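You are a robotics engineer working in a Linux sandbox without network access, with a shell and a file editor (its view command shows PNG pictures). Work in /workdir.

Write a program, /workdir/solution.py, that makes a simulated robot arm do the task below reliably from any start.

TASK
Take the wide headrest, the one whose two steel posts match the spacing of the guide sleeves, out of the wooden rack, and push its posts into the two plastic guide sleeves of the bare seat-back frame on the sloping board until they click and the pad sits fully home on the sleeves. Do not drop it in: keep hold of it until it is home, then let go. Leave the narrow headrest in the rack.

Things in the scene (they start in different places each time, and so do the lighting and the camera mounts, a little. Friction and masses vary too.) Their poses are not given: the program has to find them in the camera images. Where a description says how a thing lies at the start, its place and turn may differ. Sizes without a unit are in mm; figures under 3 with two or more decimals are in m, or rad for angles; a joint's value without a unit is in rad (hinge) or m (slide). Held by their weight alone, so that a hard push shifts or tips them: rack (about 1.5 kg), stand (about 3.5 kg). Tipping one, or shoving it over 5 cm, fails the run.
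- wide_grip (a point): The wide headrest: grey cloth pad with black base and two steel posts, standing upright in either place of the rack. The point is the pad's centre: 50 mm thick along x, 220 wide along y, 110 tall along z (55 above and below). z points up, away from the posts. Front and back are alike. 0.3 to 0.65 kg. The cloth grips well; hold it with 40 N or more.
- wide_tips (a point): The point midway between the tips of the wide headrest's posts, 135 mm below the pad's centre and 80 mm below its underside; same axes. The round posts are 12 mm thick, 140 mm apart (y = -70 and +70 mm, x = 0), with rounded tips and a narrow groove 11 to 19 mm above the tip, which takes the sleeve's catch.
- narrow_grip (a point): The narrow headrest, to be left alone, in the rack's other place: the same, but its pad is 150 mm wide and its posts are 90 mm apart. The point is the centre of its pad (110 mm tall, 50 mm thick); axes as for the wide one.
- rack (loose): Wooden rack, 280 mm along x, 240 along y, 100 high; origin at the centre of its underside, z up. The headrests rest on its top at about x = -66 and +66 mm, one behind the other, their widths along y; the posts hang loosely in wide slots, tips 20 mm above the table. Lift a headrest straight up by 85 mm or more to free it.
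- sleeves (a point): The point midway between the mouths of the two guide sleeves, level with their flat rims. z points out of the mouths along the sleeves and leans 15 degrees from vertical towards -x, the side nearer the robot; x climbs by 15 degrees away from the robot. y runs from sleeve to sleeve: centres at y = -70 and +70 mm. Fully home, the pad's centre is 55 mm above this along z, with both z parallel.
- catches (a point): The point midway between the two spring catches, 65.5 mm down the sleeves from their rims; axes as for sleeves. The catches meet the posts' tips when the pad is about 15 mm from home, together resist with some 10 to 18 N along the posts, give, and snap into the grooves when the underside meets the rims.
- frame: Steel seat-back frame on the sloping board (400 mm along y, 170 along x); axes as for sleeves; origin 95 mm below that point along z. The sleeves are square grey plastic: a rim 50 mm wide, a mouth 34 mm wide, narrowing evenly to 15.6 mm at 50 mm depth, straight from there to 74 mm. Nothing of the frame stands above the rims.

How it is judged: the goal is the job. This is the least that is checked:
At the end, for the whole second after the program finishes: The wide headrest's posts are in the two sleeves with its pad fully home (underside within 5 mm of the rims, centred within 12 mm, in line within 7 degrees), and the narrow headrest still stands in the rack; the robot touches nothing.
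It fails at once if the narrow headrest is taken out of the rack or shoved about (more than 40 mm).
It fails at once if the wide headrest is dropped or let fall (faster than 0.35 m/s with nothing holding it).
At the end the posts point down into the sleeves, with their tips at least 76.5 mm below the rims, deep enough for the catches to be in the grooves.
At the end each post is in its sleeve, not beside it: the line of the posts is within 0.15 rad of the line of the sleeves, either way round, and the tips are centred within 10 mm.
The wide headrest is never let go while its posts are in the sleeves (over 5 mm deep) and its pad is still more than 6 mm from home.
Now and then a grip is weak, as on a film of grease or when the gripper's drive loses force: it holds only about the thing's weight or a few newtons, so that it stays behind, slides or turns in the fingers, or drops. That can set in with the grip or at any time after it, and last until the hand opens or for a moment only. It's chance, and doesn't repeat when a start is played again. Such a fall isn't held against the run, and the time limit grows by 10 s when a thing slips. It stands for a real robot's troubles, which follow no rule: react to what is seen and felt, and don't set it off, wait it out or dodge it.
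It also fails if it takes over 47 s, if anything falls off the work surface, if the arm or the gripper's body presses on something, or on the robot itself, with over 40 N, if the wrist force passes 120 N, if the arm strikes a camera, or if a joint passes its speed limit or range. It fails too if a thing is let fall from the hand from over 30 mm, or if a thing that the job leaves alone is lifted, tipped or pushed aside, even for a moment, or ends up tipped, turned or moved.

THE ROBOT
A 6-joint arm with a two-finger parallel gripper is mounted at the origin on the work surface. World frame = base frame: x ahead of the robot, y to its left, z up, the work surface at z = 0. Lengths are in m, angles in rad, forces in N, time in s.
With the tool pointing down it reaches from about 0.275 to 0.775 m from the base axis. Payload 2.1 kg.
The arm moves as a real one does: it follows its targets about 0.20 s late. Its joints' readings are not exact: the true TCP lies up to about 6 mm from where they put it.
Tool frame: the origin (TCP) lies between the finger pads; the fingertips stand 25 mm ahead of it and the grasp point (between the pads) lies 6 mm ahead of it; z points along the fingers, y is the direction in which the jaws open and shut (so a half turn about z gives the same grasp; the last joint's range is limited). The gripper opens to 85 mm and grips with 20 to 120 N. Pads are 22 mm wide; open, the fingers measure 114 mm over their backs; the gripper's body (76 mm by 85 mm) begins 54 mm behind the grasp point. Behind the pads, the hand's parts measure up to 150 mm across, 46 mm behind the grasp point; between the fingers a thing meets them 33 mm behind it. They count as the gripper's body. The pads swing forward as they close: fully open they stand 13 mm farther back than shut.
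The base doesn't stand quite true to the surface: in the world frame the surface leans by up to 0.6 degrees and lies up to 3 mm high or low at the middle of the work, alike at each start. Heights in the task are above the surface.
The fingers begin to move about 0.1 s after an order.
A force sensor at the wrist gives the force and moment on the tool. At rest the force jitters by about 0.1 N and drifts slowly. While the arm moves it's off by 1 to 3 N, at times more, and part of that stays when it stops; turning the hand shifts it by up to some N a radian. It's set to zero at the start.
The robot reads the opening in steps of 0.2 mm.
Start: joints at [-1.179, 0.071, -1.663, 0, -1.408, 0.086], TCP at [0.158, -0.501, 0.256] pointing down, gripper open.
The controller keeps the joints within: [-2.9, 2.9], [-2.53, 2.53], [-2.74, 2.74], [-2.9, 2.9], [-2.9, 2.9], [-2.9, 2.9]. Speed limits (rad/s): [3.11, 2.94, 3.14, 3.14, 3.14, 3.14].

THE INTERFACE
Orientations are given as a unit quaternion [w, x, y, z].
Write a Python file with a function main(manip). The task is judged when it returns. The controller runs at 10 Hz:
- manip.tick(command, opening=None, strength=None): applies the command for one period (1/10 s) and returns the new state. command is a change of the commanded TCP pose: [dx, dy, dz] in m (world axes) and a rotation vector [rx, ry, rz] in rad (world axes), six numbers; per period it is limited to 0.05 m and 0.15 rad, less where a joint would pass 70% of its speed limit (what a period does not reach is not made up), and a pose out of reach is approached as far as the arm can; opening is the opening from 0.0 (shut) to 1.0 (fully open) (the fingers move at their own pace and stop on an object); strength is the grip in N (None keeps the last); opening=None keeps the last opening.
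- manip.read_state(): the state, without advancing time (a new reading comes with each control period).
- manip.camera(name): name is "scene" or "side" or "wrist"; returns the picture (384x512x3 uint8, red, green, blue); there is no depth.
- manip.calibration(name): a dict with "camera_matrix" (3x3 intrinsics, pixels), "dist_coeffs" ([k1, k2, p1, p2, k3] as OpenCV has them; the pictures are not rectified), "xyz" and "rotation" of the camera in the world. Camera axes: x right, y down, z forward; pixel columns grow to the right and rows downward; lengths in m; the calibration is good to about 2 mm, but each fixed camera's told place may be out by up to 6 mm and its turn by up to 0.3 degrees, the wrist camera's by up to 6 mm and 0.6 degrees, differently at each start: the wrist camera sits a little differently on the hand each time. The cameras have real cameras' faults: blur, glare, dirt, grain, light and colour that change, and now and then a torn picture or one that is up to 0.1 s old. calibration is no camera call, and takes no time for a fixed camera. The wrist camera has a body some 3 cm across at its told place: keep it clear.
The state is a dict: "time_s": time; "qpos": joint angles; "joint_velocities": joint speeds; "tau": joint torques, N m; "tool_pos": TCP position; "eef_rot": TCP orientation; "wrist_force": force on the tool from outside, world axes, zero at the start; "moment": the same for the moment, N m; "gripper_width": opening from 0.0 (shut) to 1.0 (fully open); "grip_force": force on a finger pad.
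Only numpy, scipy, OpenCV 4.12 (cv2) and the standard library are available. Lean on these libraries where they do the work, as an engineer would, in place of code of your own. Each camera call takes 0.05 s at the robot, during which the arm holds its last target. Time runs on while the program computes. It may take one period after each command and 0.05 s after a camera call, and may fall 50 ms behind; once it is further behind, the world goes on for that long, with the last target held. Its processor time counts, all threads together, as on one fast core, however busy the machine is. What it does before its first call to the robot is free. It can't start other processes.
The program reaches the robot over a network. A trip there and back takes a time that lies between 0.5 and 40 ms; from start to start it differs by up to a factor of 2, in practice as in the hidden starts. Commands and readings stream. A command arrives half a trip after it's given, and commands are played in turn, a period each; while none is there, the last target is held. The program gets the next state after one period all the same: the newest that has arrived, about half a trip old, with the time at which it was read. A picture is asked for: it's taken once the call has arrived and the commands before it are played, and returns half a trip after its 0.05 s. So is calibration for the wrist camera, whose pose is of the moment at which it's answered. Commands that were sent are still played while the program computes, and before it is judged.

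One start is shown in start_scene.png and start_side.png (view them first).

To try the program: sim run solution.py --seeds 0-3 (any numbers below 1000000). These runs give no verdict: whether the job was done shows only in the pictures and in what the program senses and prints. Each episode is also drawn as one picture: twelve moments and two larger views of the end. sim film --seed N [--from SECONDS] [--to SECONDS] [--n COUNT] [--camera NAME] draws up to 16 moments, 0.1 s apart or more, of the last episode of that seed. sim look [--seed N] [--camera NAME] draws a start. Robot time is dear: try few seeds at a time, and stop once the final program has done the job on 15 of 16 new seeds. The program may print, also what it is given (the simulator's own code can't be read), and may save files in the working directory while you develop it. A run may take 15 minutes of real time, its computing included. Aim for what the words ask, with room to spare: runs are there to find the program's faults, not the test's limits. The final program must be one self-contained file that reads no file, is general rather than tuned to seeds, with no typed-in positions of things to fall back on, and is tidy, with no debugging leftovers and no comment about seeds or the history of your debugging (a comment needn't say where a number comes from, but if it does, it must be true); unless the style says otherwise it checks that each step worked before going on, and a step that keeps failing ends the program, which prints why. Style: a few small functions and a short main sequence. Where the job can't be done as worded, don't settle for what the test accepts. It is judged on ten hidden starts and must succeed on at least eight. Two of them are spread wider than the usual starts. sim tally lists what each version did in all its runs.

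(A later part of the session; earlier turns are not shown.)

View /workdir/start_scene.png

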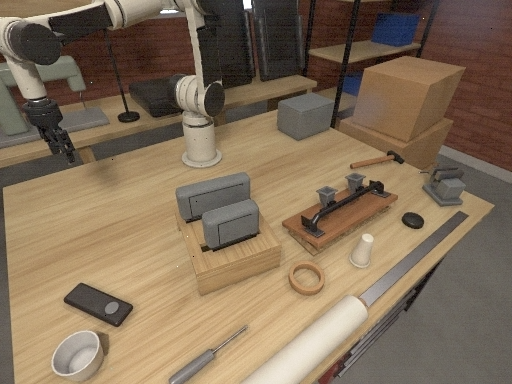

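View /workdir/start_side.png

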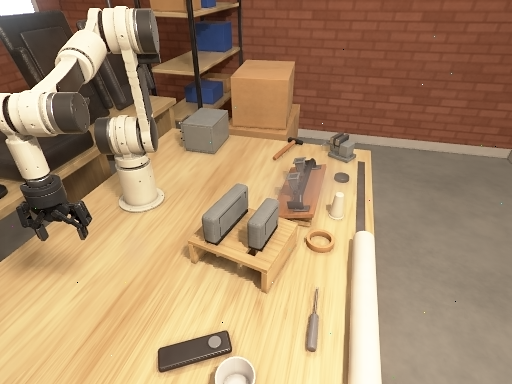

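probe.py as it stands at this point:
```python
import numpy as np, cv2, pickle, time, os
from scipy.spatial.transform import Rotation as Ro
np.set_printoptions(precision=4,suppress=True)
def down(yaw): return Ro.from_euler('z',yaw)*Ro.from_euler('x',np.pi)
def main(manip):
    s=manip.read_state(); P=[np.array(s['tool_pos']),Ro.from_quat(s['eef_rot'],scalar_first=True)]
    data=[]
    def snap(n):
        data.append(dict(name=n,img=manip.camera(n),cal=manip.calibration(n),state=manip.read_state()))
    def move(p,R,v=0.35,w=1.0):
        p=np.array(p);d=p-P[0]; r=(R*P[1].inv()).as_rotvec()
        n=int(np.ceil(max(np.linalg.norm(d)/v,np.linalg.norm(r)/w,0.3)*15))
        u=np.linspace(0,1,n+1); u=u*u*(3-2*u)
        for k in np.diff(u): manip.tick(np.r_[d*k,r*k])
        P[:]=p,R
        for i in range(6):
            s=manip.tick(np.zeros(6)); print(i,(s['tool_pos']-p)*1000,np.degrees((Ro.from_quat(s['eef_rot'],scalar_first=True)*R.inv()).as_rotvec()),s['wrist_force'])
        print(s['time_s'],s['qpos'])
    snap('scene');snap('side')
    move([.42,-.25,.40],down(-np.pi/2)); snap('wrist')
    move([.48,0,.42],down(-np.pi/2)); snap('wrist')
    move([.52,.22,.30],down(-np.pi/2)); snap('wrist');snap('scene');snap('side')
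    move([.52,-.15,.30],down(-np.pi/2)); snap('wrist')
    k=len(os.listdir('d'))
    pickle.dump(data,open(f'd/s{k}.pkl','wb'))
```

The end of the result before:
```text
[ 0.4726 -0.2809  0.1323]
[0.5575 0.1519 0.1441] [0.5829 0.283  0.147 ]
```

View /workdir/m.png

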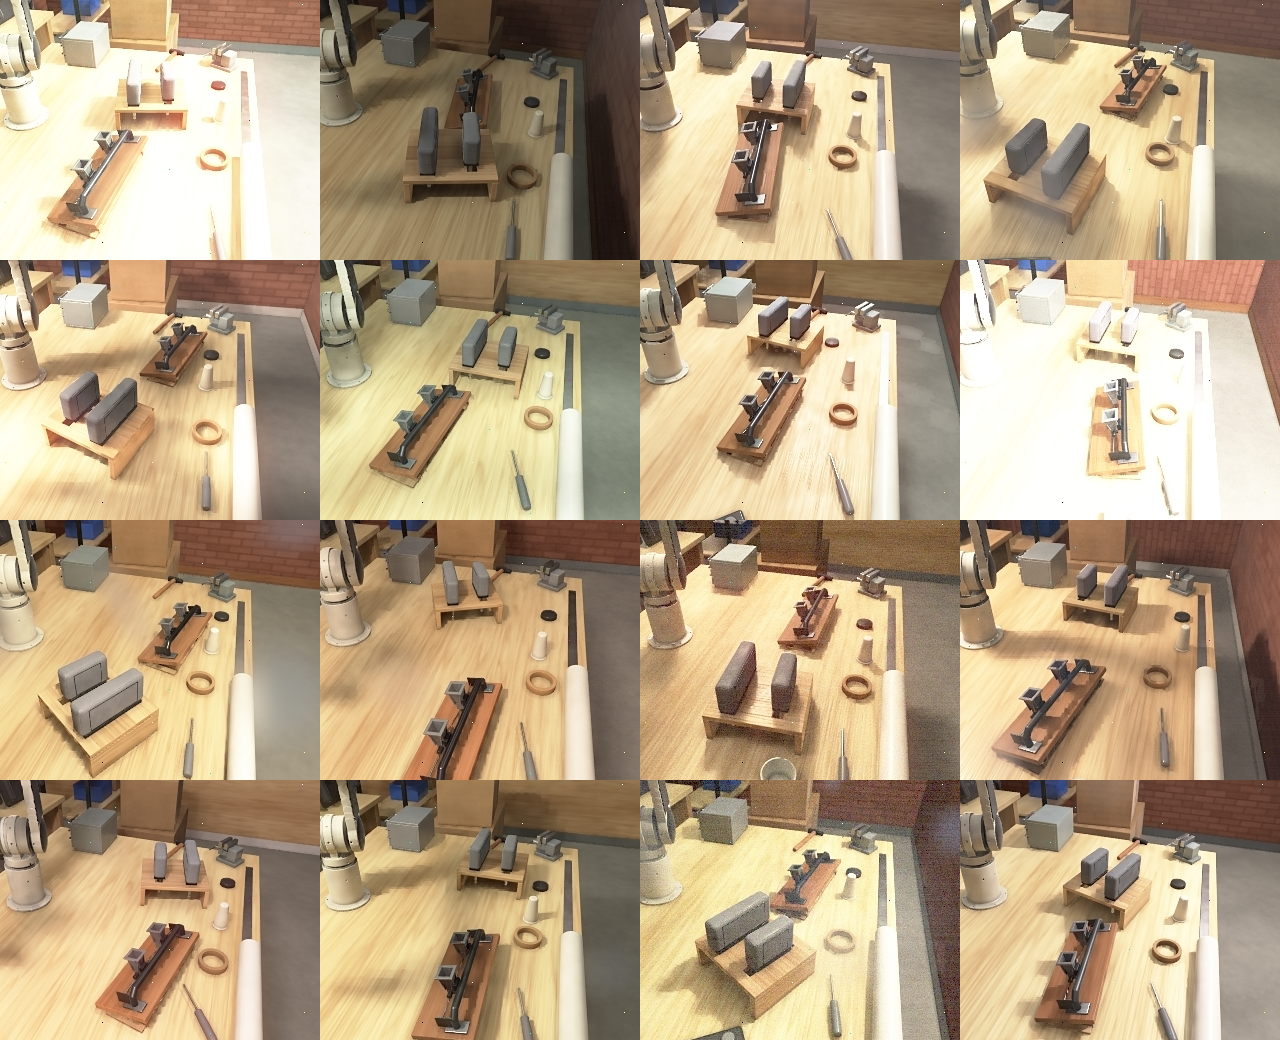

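```bash
cd /workdir; mkdir -p o; python3 - <<'E'
s=open('probe.py').read()
a=s.index("    snap('scene');snap('side')\n    move")
s=s[:a]+'''    snap('scene');snap('side')
    tilt=Ro.from_euler('y',-.15)
    move([.40,-.2,.42],tilt*down(0)); snap('wrist')
    move([.40,.2,.42],tilt*down(0)); snap('wrist')
    k=len(os.listdir('o'))
    pickle.dump(data,open(f'o/s{k}_{os.getpid()}.pkl','wb')); print(k)
'''
s=s.replace("; print(i,(s['tool_pos']-p)*1000,np.degrees((Ro.from_quat(s['eef_rot'],scalar_first=True)*R.inv()).as_rotvec()),s['wrist_force'])","").replace('range(6)','range(3)')
open('probe2.py','w').write(s)
E
for s in 7 8 14 15 17 21; do sim run probe2.py --seeds $s | head -7; mv o/s*_*.pkl o/o$s.pkl; done; python3 -c "
import cv2,numpy as np,pickle
R=[]
for s in (7,8,14,15,17,21):
  D=pickle.load(open(f'o/o{s}.pkl','rb'));R.append(np.hstack([D[i]['img'][...,::-1] for i in (0,2,3)]))
cv2.imwrite('m.png',np.vstack(R[:3]));cv2.imwrite('m2.png',np.vstack(R[3:]))"
```

View /workdir/m.png

View /workdir/m2.png

```text
seed 7: ran (5.97 s)
  peaks (forces smoothed over 0.04 s; joint_speed as a share of its limit): {'wrist_N': 0.6, 'joint_speed': 0.3}
  printed:
    2.425 [-0.4043 -0.2696 -1.6553  0.0587 -1.6173 -0.3941]
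    4.6 [ 0.6206 -0.2716 -1.6714 -0.0875 -1.6187  0.6113]
    0
seed 7 drawn, picture: /workdir/pics/film_4_7.png
seed 8: ran (6.0 s)
  peaks (forces smoothed over 0.04 s; joint_speed as a share of its limit): {'wrist_N': 0.6, 'joint_speed': 0.3}
  printed:
    2.425 [-0.4044 -0.2696 -1.6554  0.0587 -1.6173 -0.3941]
    4.6083 [ 0.6205 -0.2717 -1.6716 -0.0874 -1.6187  0.6111]
    1
seed 8 drawn, picture: /workdir/pics/film_5_8.png
seed 14: ran (6.02 s)
  peaks (forces smoothed over 0.04 s; joint_speed as a share of its limit): {'wrist_N': 0.6, 'joint_speed': 0.3}
  printed:
    2.4333 [-0.4044 -0.2696 -1.6554  0.0587 -1.6173 -0.3941]
    4.6167 [ 0.6205 -0.2717 -1.6715 -0.0874 -1.6187  0.6111]
    2
seed 14 drawn, picture: /workdir/pics/film_6_14.png
seed 15: ran (6.02 s)
  peaks (forces smoothed over 0.04 s; joint_speed as a share of its limit): {'wrist_N': 0.6, 'joint_speed': 0.3}
  printed:
    2.4333 [-0.4044 -0.2696 -1.6554  0.0587 -1.6172 -0.3941]
    4.6167 [ 0.6205 -0.2717 -1.6716 -0.0874 -1.6187  0.6111]
    3
seed 15 drawn, picture: /workdir/pics/film_7_15.png
seed 17: ran (5.98 s)
  peaks (forces smoothed over 0.04 s; joint_speed as a share of its limit): {'wrist_N': 0.6, 'joint_speed': 0.3}
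  printed:
    2.4167 [-0.4044 -0.2696 -1.6554  0.0587 -1.6172 -0.3941]
    4.6 [ 0.6205 -0.2717 -1.6716 -0.0874 -1.6187  0.6111]
    4
seed 17 drawn, picture: /workdir/pics/film_8_17.png
seed 21: ran (6.02 s)
  peaks (forces smoothed over 0.04 s; joint_speed as a share of its limit): {'wrist_N': 0.59, 'joint_speed': 0.3}
  printed:
    2.4333 [-0.4044 -0.2696 -1.6554  0.0587 -1.6173 -0.394 ]
    4.625 [ 0.6205 -0.2717 -1.6716 -0.0874 -1.6187  0.6111]
    5
seed 21 drawn, picture: /workdir/pics/film_9_21.png
```

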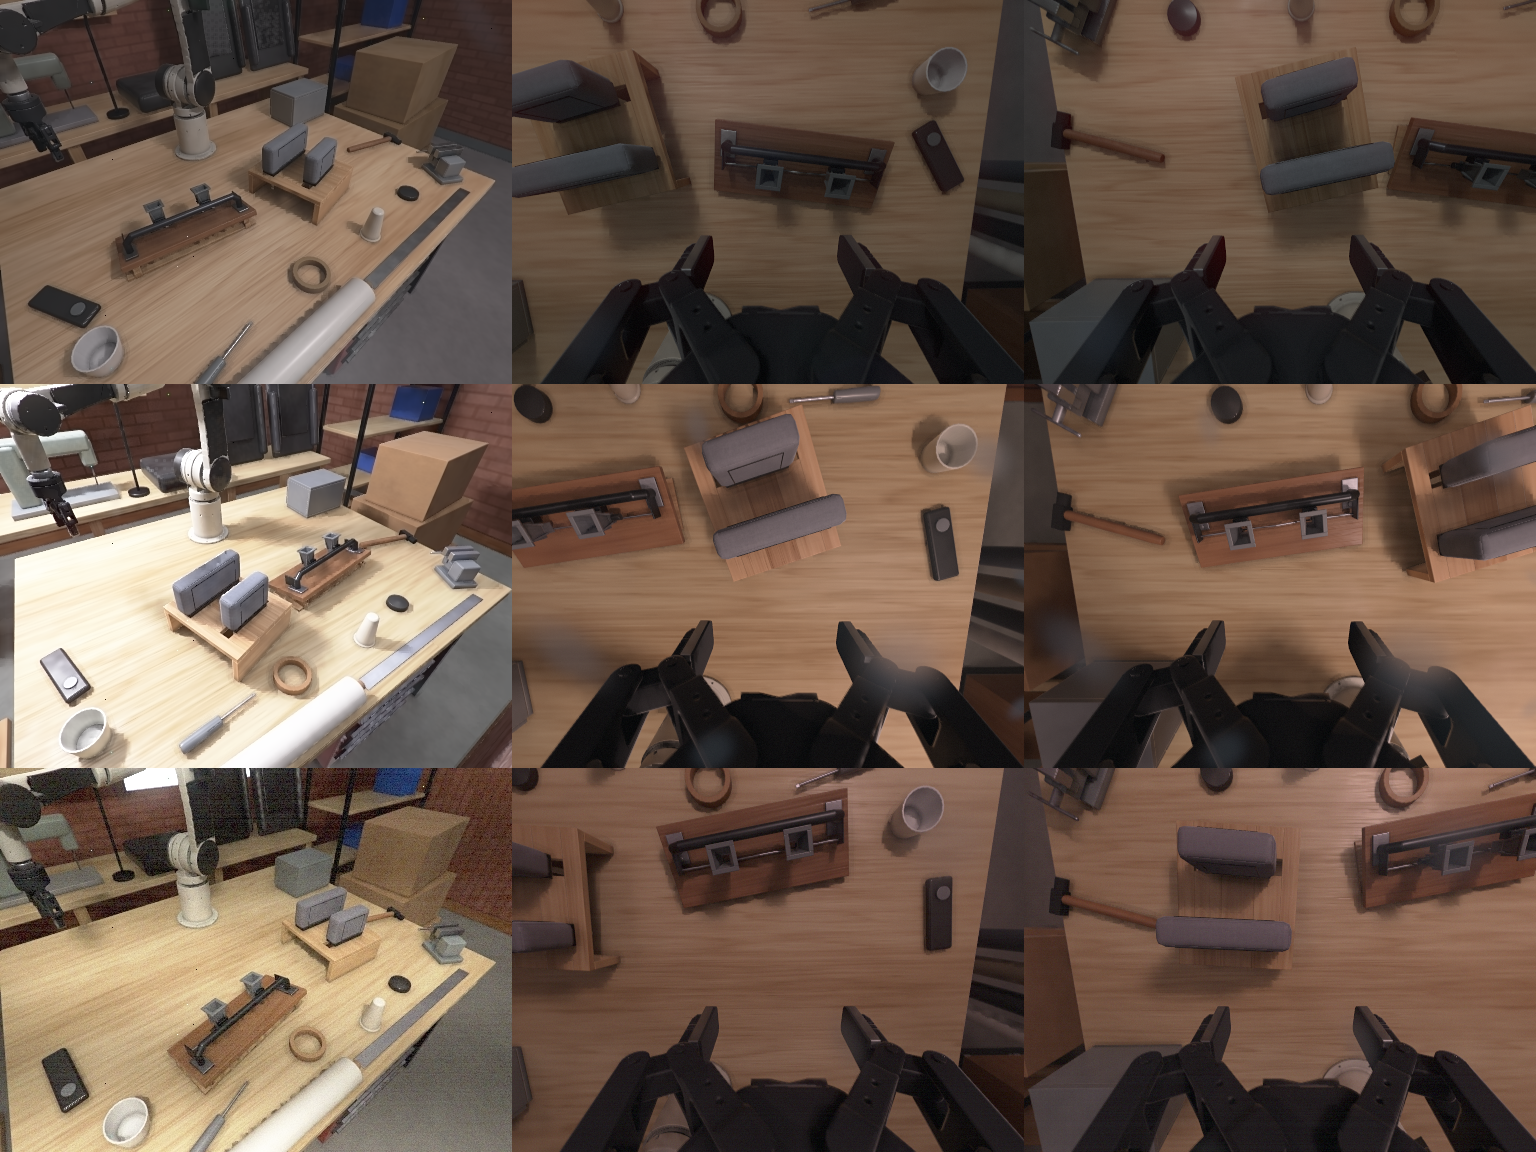

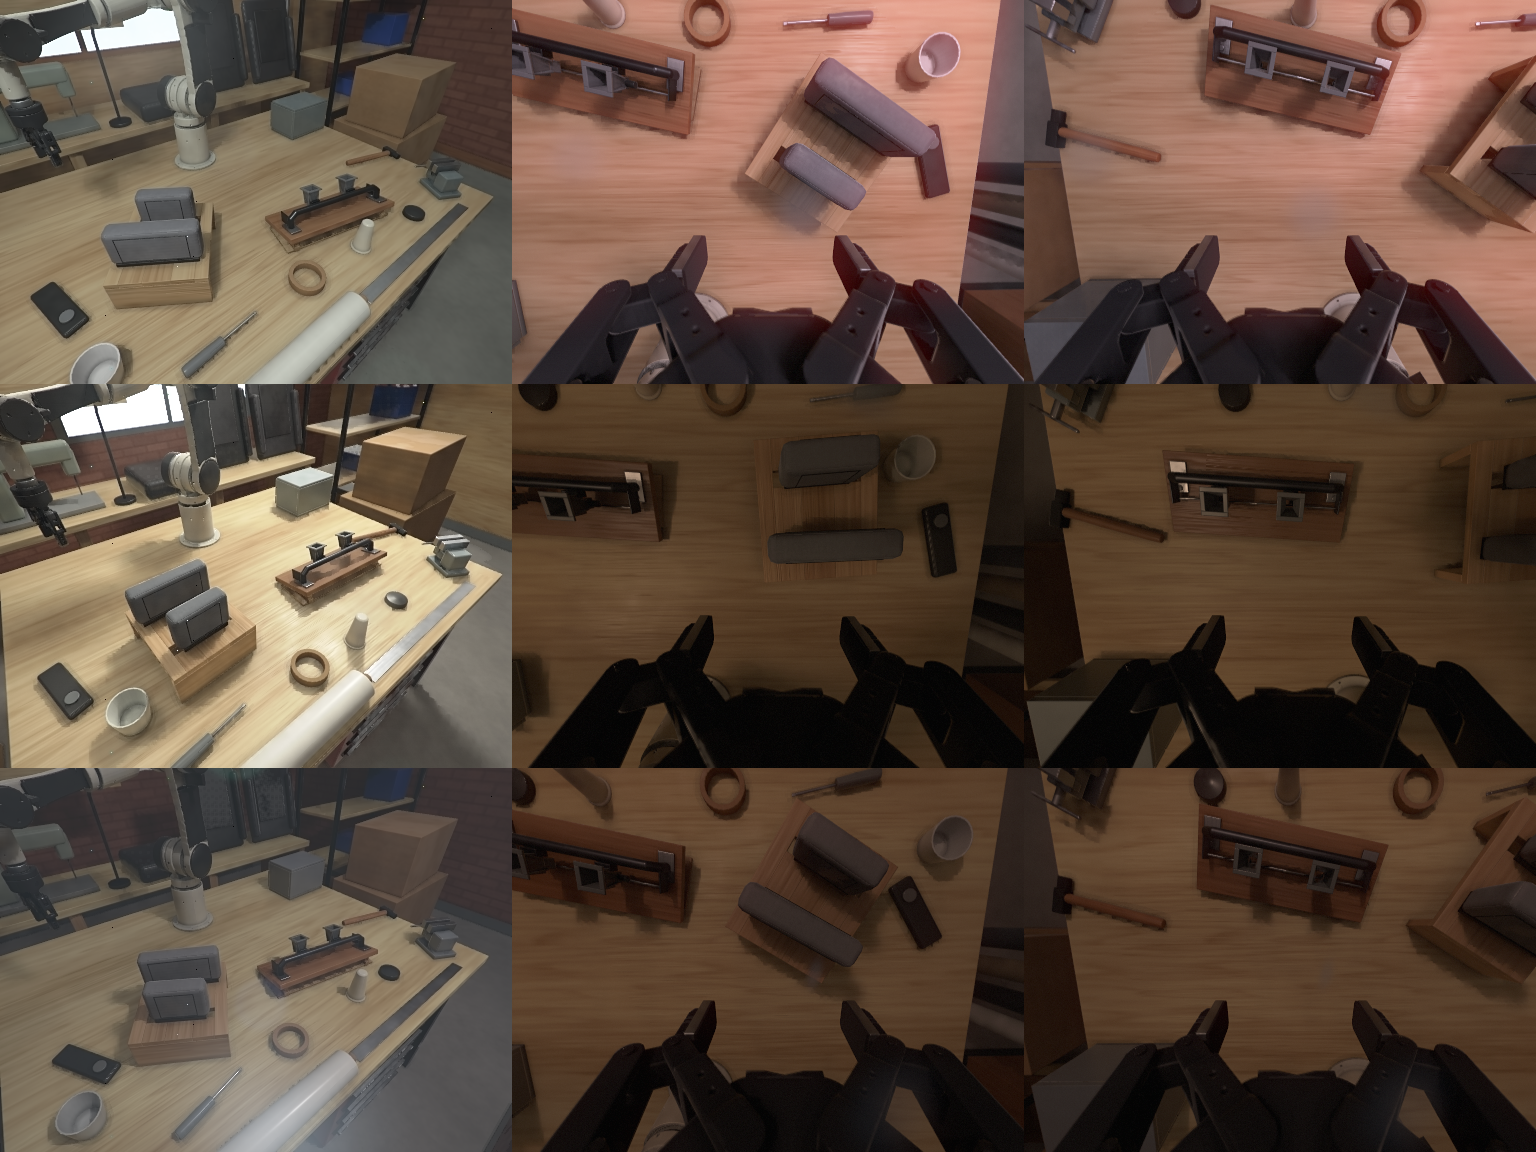

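```bash
cd /workdir; python3 -c "
import cv2,numpy as np,pickle
R=[]
for s in (7,8,14,15,17,21):
  D=pickle.load(open(f'o/o{s}.pkl','rb'));r=[]
  for i in (2,3):
    im=cv2.GaussianBlur(D[i]['img'].astype('f4'),(0,0),.8)
    L=np.log(im+.1*np.median(im)+2)
    c=L[...,2]-L[...,0]; l=L.mean(2)
    m=np.median(c[:230]);print(s,m,np.percentile(c[:230],[2,97]))
    r+=[np.clip(80+250*(c-m),0,255)[:260],np.clip(170+120*(l-np.median(l[:230])),0,255)[:260]]
  R.append(np.hstack(r))
cv2.imwrite('m.png',np.vstack(R).astype('u1'))"; for s in $(seq 23 46); do sim look --seed $s --camera wrist; done | awk '{print $2}' > l.txt; python3 -c "
import cv2,numpy as np
im=[cv2.resize(cv2.imread(l.strip()),None,fx=.5,fy=.5,interpolation=cv2.INTER_AREA) for l in open('l.txt')]
cv2.imwrite('m2.png',np.vstack([np.hstack(im[i:i+6]) for i in range(0,24,6)]))"
```

View /workdir/m.png

View /workdir/m2.png

```text
7 -0.39231706 [-0.52511968  0.06154889]
7 -0.41144872 [-0.578283    0.05767663]
8 -0.47269893 [-0.67561011 -0.0877245 ]
8 -0.49026108 [-0.67691464 -0.0990334 ]
14 -0.48061538 [-0.6504976  -0.13592862]
14 -0.4742247 [-0.63646994 -0.1049976 ]
15 -0.45129156 [-0.64813809 -0.06085785]
15 -0.44929862 [-0.74677804 -0.09379113]
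17 -0.69918954 [-0.86967715 -0.31325795]
17 -0.71259165 [-0.92142787 -0.37831762]
21 -0.65333736 [-0.99635001 -0.27171297]
21 -0.66138864 [-0.95971208 -0.32344842]
```

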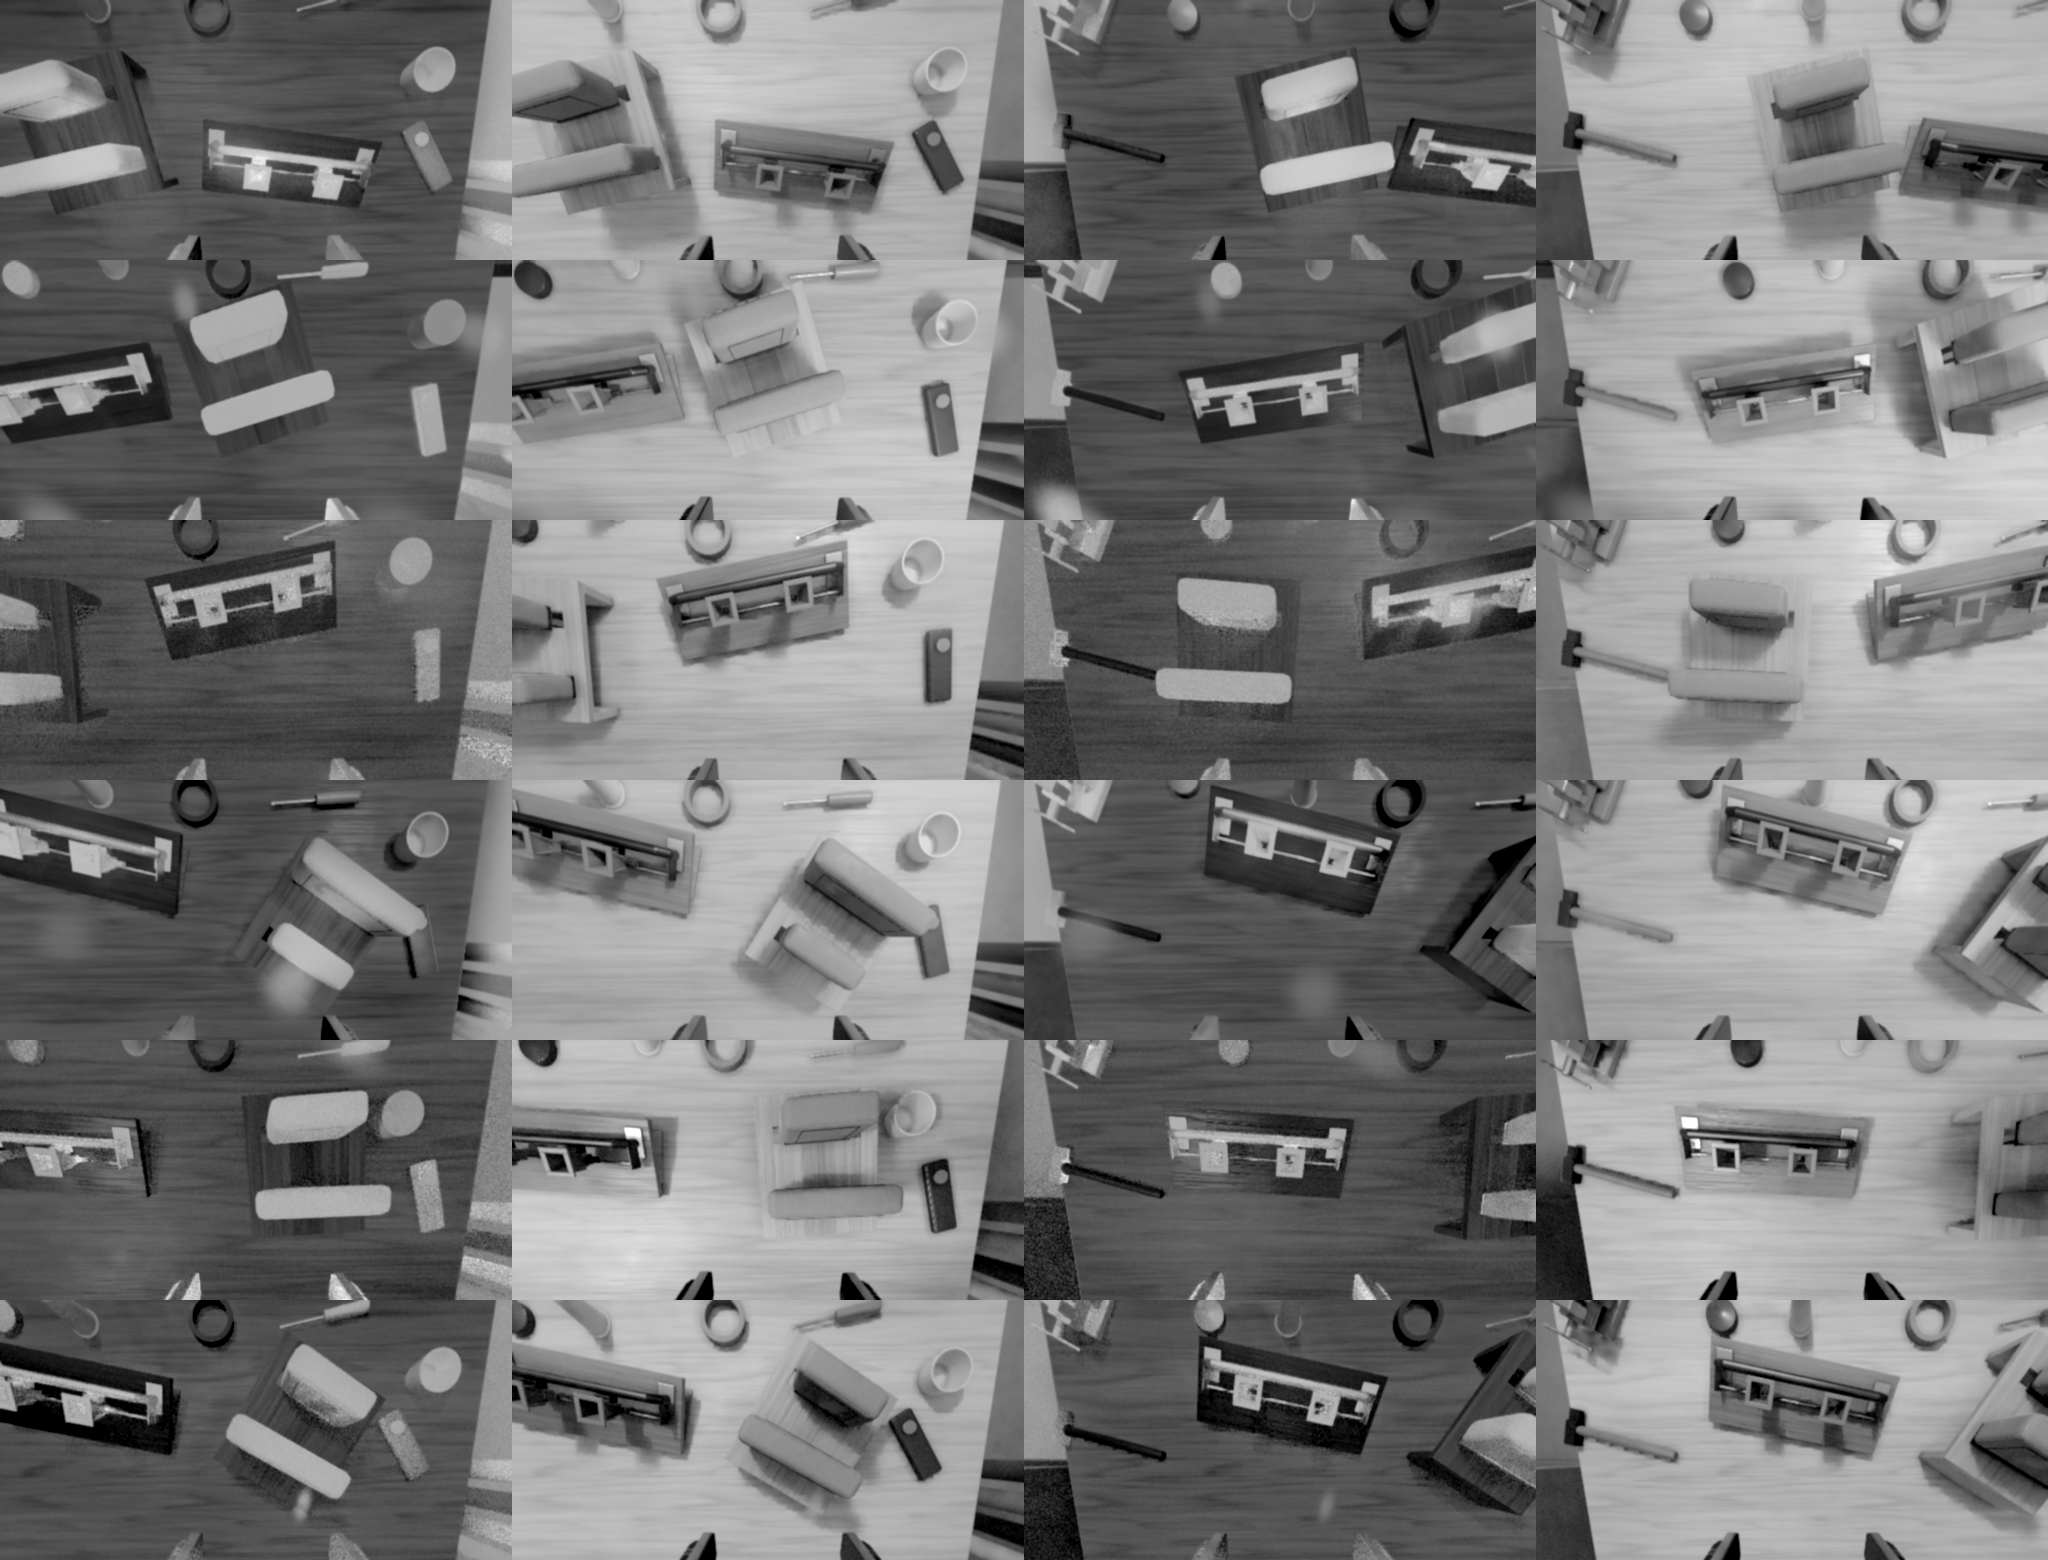

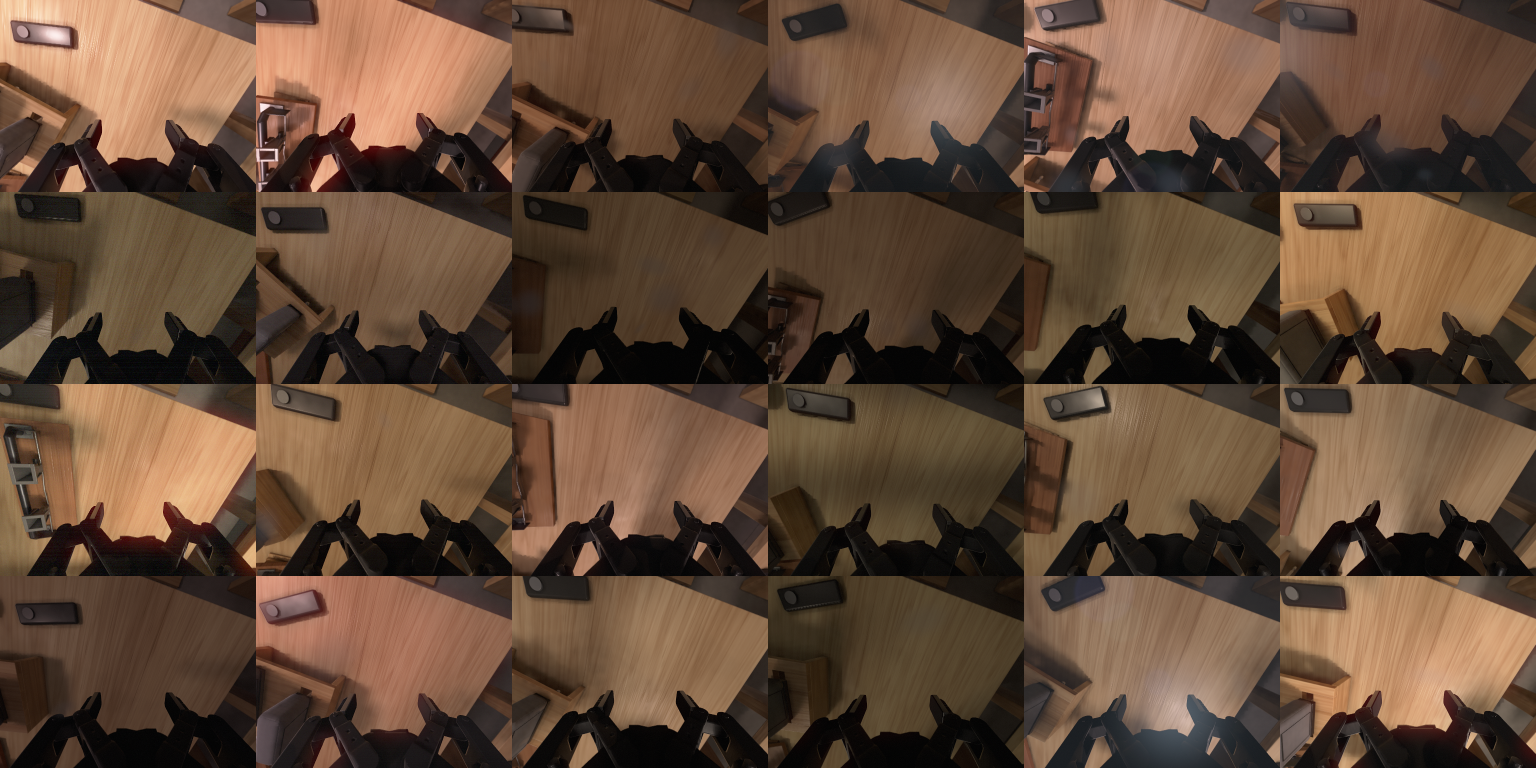

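```bash
cd /workdir; python3 -c "
import cv2,numpy as np,pickle
from scipy.spatial.transform import Rotation as Ro
R=[]
for f,i in (('o/o15.pkl',2),('o/o8.pkl',2)):
  d=pickle.load(open(f,'rb'))[i];c=d['cal'];s=d['state']
  im=cv2.resize(d['img'][220:300,150:380,::-1],None,fx=6,fy=6,interpolation=cv2.INTER_CUBIC)
  Rt=Ro.from_quat(s['eef_rot'],scalar_first=True);Rc=Ro.from_quat(c['rotation'],scalar_first=True)
  for x in(-.011,.011):
   for y in(-.0425,.0425,-.05,.05):
    for z in (.012,-.025):
     p=c['camera_matrix']@Rc.inv().apply(Rt.apply([x,y,z])+s['tool_pos']-c['xyz']);p=p[:2]/p[2]
     cv2.circle(im,(int((p[0]-150+.5)*6),int((p[1]-220+.5)*6)),3,(0,255,0) if z>0 else (255,0,0),-1)
  R.append(im)
d=pickle.load(open('d/s0.pkl','rb'))
R.append(np.hstack([cv2.resize(d[4]['img'][90:250,170:285,::-1],None,fx=4,fy=4,interpolation=cv2.INTER_CUBIC),cv2.resize(d[7]['img'][70:230,160:390,::-1],None,fx=4,fy=4,interpolation=cv2.INTER_CUBIC)]))
cv2.imwrite('m.png',np.vstack(R).astype('u1'))"
```

View /workdir/m.png

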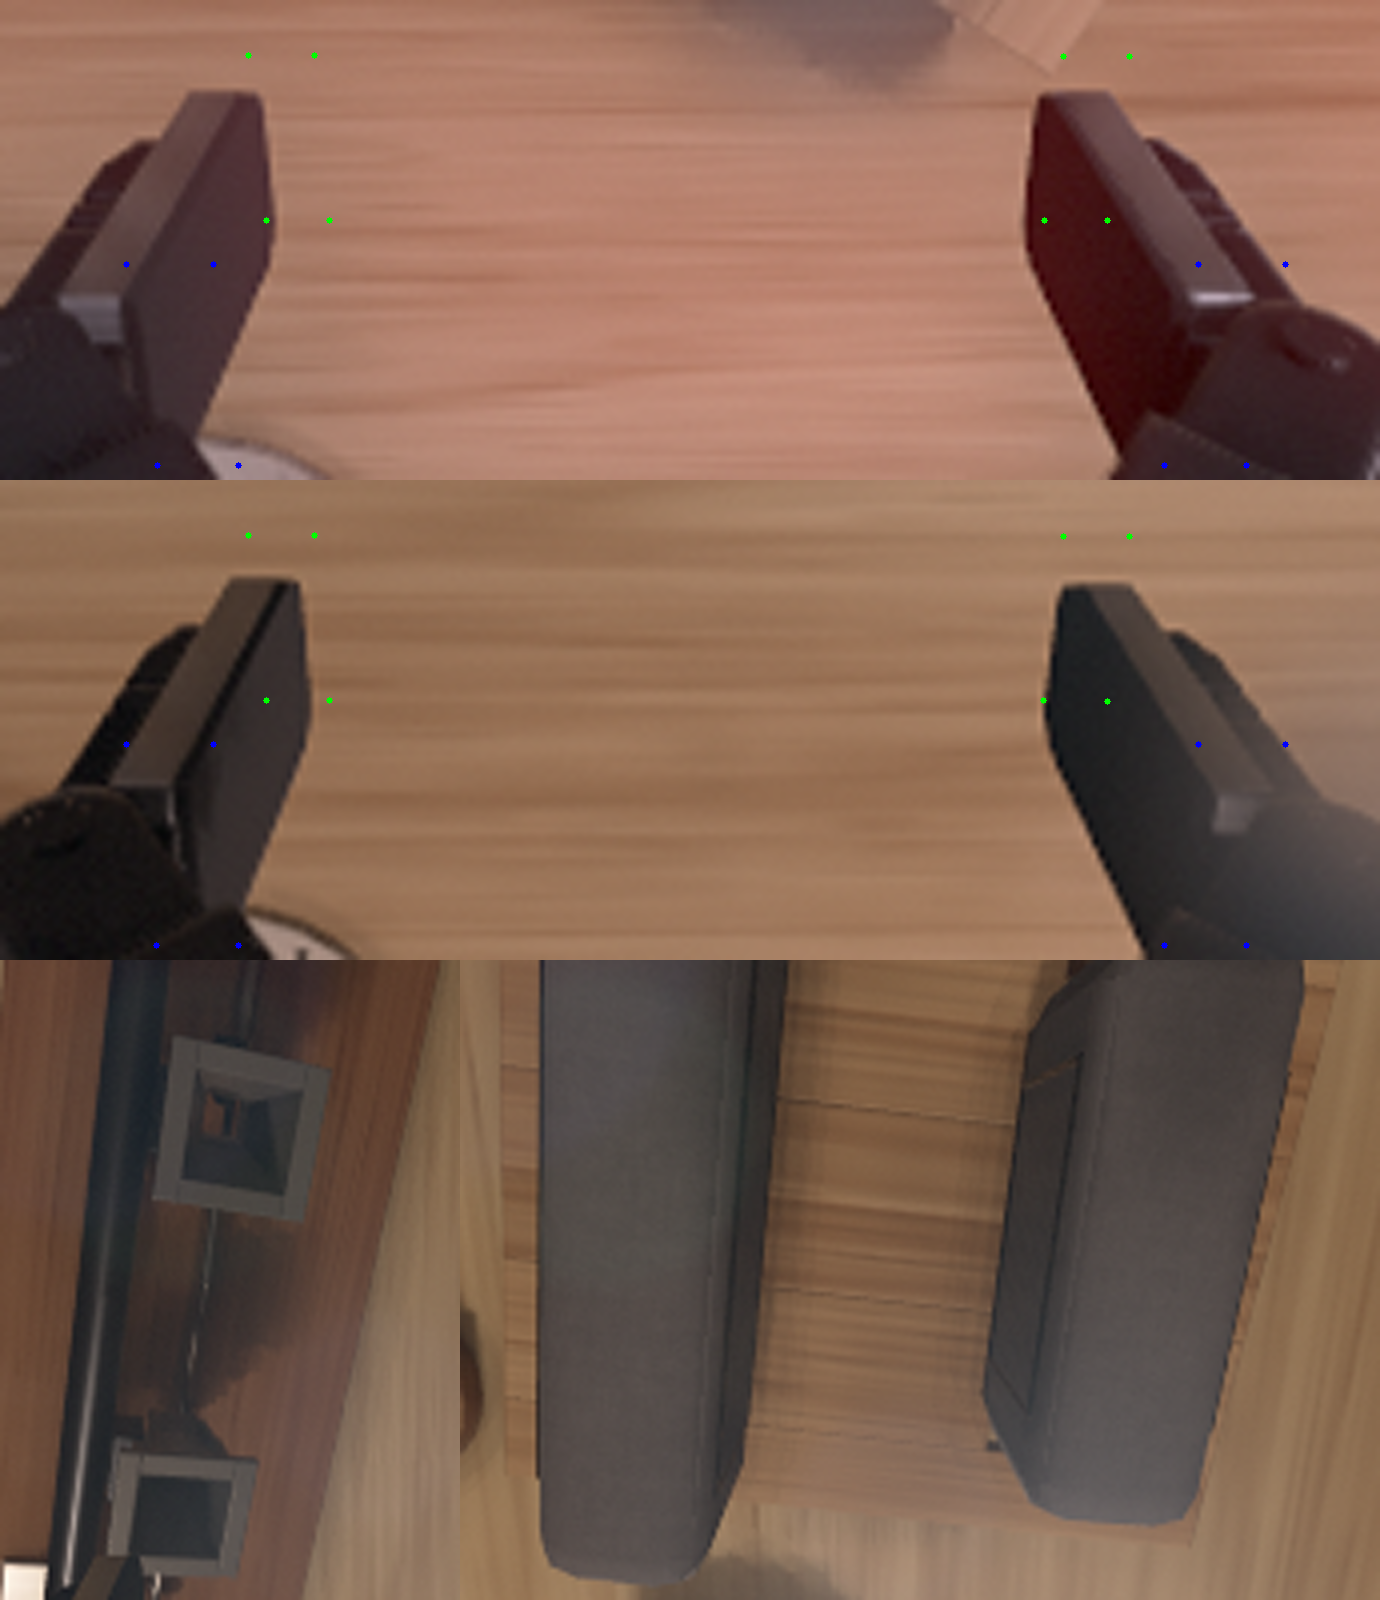

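```bash
cd /workdir; cat > vis.py <<'E'
import itertools

import cv2
import numpy as np
from scipy.ndimage import map_coordinates
from scipy.optimize import least_squares
from scipy.spatial.transform import Rotation

cv2.setNumThreads(1)

PAD_HALF = {"wide": np.array([0.025, 0.110, 0.055]), "narrow": np.array([0.025, 0.075, 0.055])}
PAD_RADIUS = 0.012
PAD_HEIGHT = 0.155
RACK_PLACE = 0.066
POST_Y = 0.070
RIM_HALF, MOUTH_HALF = 0.025, 0.017
RIM_HEIGHT = 0.140
LEAN = np.radians(15)


def pose(xyz=(0, 0, 0), rotvec=(0, 0, 0)):
    T = np.eye(4)
    T[:3, :3] = Rotation.from_rotvec(rotvec).as_matrix()
    T[:3, 3] = xyz
    return T


def quat_pose(xyz, quat):
    return pose(xyz, Rotation.from_quat(quat, scalar_first=True).as_rotvec())


def apply(T, points):
    return points @ T[:3, :3].T + T[:3, 3]


def rotvec(T):
    return Rotation.from_matrix(T[:3, :3]).as_rotvec()


inv = np.linalg.inv


class View:
    def __init__(self, image, calibration, camera):
        self.K, self.dist = calibration["camera_matrix"], calibration["dist_coeffs"]
        self.camera = camera
        if np.any(self.dist):
            image = cv2.undistort(image, self.K, self.dist)
        smooth = cv2.GaussianBlur(image.astype(np.float32), (0, 0), 0.8)
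        log = np.log(smooth + 0.1 * float(np.median(smooth[::4, ::4])) + 2)
        self.light = log.mean(axis=2)
        grey = log[..., 2] - log[..., 0]
        self.grey = grey - np.percentile(grey[:230:4, ::4], 35)

    def project(self, points):
        p = apply(inv(self.camera), points) @ self.K.T
        return p[..., :2] / np.maximum(p[..., 2:], 1e-3)

    def clear(self, uv):
        u, v = uv[..., 0], uv[..., 1]
        between = (np.abs(u - 262) < 45) & (v < 295)
        return (u > 3) & (u < 508) & (v > 3) & ((v < 228) | between)


def resample(corners, uv, step):
    """Points about step pixels apart on a closed polygon, and the sides' directions."""
    ahead = np.roll(corners, -1, axis=0) - corners
    length = np.minimum(np.linalg.norm(np.roll(uv, -1, axis=0) - uv, axis=1), 2000)
    run = np.r_[0, np.cumsum(length)]
    at = np.arange(step / 2, run[-1], step)
    side = np.searchsorted(run, at) - 1
    share = (at - run[side]) / length[side]
    return corners[side] + share[:, None] * ahead[side], ahead[side]


def rounded_box(half, radius):
    a, b = np.meshgrid(np.linspace(0, np.pi / 2, 4), np.linspace(0, np.pi / 2, 4))
    ball = np.c_[(np.cos(a) * np.cos(b)).ravel(), (np.sin(a) * np.cos(b)).ravel(), np.sin(b).ravel()]
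    return np.vstack([(half - radius + radius * ball) * s for s in itertools.product((-1, 1), repeat=3)])


def silhouette(vertices, T, view, step):
    uv = view.project(apply(T, vertices))
    hull = cv2.convexHull(uv.astype(np.float32), returnPoints=False).ravel()
    return resample(vertices[hull], uv[hull], step)


def pad_model(kind):
    vertices = rounded_box(PAD_HALF[kind], PAD_RADIUS)

    def edges(T, view):
        points, along = silhouette(vertices, T, view, 4)
        return points, along, view.grey, view.clear(view.project(apply(T, points)))
    return edges


def sleeve_edges(T, view):
    t = np.linspace(-0.8, 0.8, 9)
    points, along = [], []
    for y, (half, turn), (a, b) in itertools.product((-POST_Y, POST_Y), ((RIM_HALF, 1), (MOUTH_HALF, -1)), ((1, 0), (0, 1), (-1, 0), (0, -1))):
        points += [[half * (a - b * k), y + half * (b + a * k), 0] for k in t]
        along += [[turn * b, -turn * a, 0]] * len(t)
    points = np.array(points)
    return points, np.array(along, float), view.light + 1.5 * view.grey, view.clear(view.project(apply(T, points)))


def finger_edges(T, view):
    parts = []
    for side in (-1, 1):
        vertices = rounded_box(np.array([0.011, 0.004, 0.019]), 0.001) + [0, side * 0.0465, FINGER_TIP - 0.019]
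        parts.append(silhouette(vertices, T, view, 1.5))
    points, along = (np.vstack(p) for p in zip(*parts))
    return points, along, -view.light, points[:, 2] > FINGER_TIP - 0.012
FINGER_TIP=0.008

def find_edges(model, T, view, reach):
    points, along, feature, usable = model(T, view)
    points, along = points[usable], along[usable]
    uv = view.project(apply(T, points))
    tangent = view.project(apply(T, points + 1e-4 * along / np.linalg.norm(along, axis=1, keepdims=True))) - uv
    inward = tangent[:, ::-1] * [-1, 1] / np.linalg.norm(tangent, axis=1, keepdims=True)
    offsets = np.arange(-reach - 1, reach + 1.01, 0.25)
    at = uv[:, None] + offsets[:, None] * inward[:, None]
    profile = map_coordinates(feature, [at[..., 1], at[..., 0]], order=1, mode="nearest")
    rise, offsets = profile[:, 8:] - profile[:, :-8], offsets[4:-4]
    best = np.argmax(rise * (1 - 0.4 * (offsets / reach) ** 2), axis=1)
    weight = np.clip(rise[np.arange(len(best)), best] / 0.15, 0, 1)
    return points, uv + offsets[best, None] * inward, inward, weight


def fit(model, place, x0, sigma, views, reaches):
    x0 = x = np.array(x0, float)
    for reach in reaches:
        found = [find_edges(model, place(x), view, reach) for view in views]
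        weight = np.concatenate([f[3] for f in found])
        if len(weight) < 10:
            return x, 0.0

        def misses(x):
            T = place(x)
            return np.concatenate([np.sum((view.project(apply(T, p)) - uv) * n, axis=1)
                                   for view, (p, uv, n, _) in zip(views, found)])
        x = least_squares(lambda x: np.r_[weight * misses(x), (x - x0) / sigma], x, x_scale=sigma,
                          loss="cauchy", f_scale=max(0.7, reach / 4), max_nfev=6).x
    return x, float(np.mean(weight * (np.abs(misses(x)) < 1.5)))


def upright(x):
    return pose(x[:3], (0, 0, x[3]))


def leaning(x):
    return upright(x) @ pose(rotvec=(0, -LEAN, 0))


CELL = 0.005
GRID = np.stack(np.meshgrid(np.arange(0.15, 0.90, CELL), np.arange(-0.60, 0.60, CELL), indexing="ij"), axis=-1)


def grey_plan(views, height):
    layers = []
    for view in views:
        uv = view.project(np.dstack([GRID, np.full(GRID.shape[:2], height)])).astype(np.float32)
        layers.append(np.where(view.clear(uv), cv2.remap(view.grey, uv, None, cv2.INTER_LINEAR), np.inf))
    plan = np.min(layers, axis=0)
    return np.clip(np.where(np.isfinite(plan), plan, 0), 0, 0.3).astype(np.float32)


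def candidates(plan, boxes, yaws, count):
    """The best (x, y, yaw) for a pattern of grey boxes (x, y, half x, half y) on wood."""
    x, y = np.meshgrid(*[np.arange(-32, 33) * CELL] * 2, indexing="ij")
    scores = []
    for yaw in yaws:
        u, v = x * np.cos(yaw) + y * np.sin(yaw), y * np.cos(yaw) - x * np.sin(yaw)
        outside = np.min([np.maximum(abs(u - a) - c, abs(v - b) - d) for a, b, c, d in boxes], axis=0)
        inner, ring = outside < 0, (outside > 0.003) & (outside < 0.025)
        scores.append(cv2.filter2D(plan, -1, (inner / inner.sum() - ring / ring.sum()).astype(np.float32), borderType=cv2.BORDER_CONSTANT))
    score, turn = np.max(scores, axis=0), np.argmax(scores, axis=0)
    for _ in range(count):
        i, j = np.unravel_index(score.argmax(), score.shape)
        yield (*GRID[i, j], yaws[turn[i, j]], score[i,j])
        score[max(i - 6, 0):i + 7, max(j - 6, 0):j + 7] = -1
E
cat > t1.py <<'E'
from vis import *
import vis,pickle,glob,time
np.set_printoptions(precision=4,suppress=True)
def mk(d): return View(d['img'],d['cal'],quat_pose(d['cal']['xyz'],d['cal']['rotation']))
def draw(im,model,T,v,col,k=2):
    p,_,_,u=model(T,v)
    for a in v.project(apply(T,p[u])): cv2.circle(im,tuple(int(round(t)) for t in (a+.5)*k-.5),1,col,-1)
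def big(d,k=2):
    i=cv2.resize(d['img'][...,::-1],None,fx=k,fy=k,interpolation=cv2.INTER_CUBIC);return np.clip(i*(100/i.mean()),0,255).astype('u1')
if __name__=='__main__':
  d=pickle.load(open('o/o7.pkl','rb'))[2]
  C=inv(quat_pose(d['state']['tool_pos'],d['state']['eef_rot']))@quat_pose(d['cal']['xyz'],d['cal']['rotation']);print(C)
  X=[];R=[]
  for l in open('l.txt'):
    img=cv2.imread(l.strip())[...,::-1]
    v=View(img,d['cal'],C)
    x,q=fit(finger_edges,pose,[0,0,0],np.full(3,.004),[v],(12,8,4,2));X.append(x);print(x*1000,q)
    im=big(dict(img=img),3);draw(im,finger_edges,pose(x),v,(0,255,0),3);R.append(im[660:860,500:1100])
  print(np.mean(X,0)*1000,np.std(X,0)*1000)
  cv2.imwrite('m.png',np.vstack([np.hstack(R[i:i+3]) for i in range(0,18,3)]))
E
python3 t1.py
```

View /workdir/m.png

```text
[[ 0.0004 -0.9469 -0.3214  0.0821]
 [ 1.      0.0004  0.     -0.0061]
 [ 0.0001 -0.3214  0.9469 -0.1183]
 [ 0.      0.      0.      1.    ]]
[-2.5855  1.3541 -3.8696] 0.940061628818512
[ 2.8751 -3.707   3.6593] 0.9767441749572754
[-4.1098 -2.9102  0.9003] 0.9550233483314514
[-6.2776 -0.447  -0.2264] 0.9775280952453613
[-1.4572  4.3852  3.2922] 0.9767441749572754
[ 0.6981 -1.7314  4.0704] 0.9767441749572754
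[-4.4402  1.4102 -1.9143] 0.9780219793319702
[-4.9826  0.8509  3.6871] 0.9882352948188782
[1.4658 5.11   0.6331] 0.9775280952453613
[-0.9749 -0.0671 -1.1474] 0.9890109896659851
[3.586  0.9347 2.5658] 0.9885057210922241
[-5.2015 -1.5433  0.4179] 0.9555555582046509
[-5.4471  2.0158  5.1386] 0.9764705896377563
[-1.033   3.052   3.9169] 0.977011501789093
[-3.3379 -0.6597  4.8651] 0.9764705896377563
[-4.3735  1.8331 -0.6219] 0.9450549483299255
[0.7615 3.3518 1.1107] 0.9772727489471436
[-2.8546 -3.2062  5.5797] 0.976190447807312
[ 1.8607  0.7302 -3.0307] 0.97826087474823
[-2.03   -1.6078  1.1879] 0.8333333134651184
[2.7189 0.7448 0.2615] 0.9775280952453613
[-1.9349 -2.9935 -2.7542] 0.9670329689979553
[-4.8259  0.5023  3.0111] 0.9655172228813171
[2.1386 0.5281 1.4902] 0.9772727489471436
[-1.6567  0.3304  1.3426] [2.9711 2.3075 2.6364]
```

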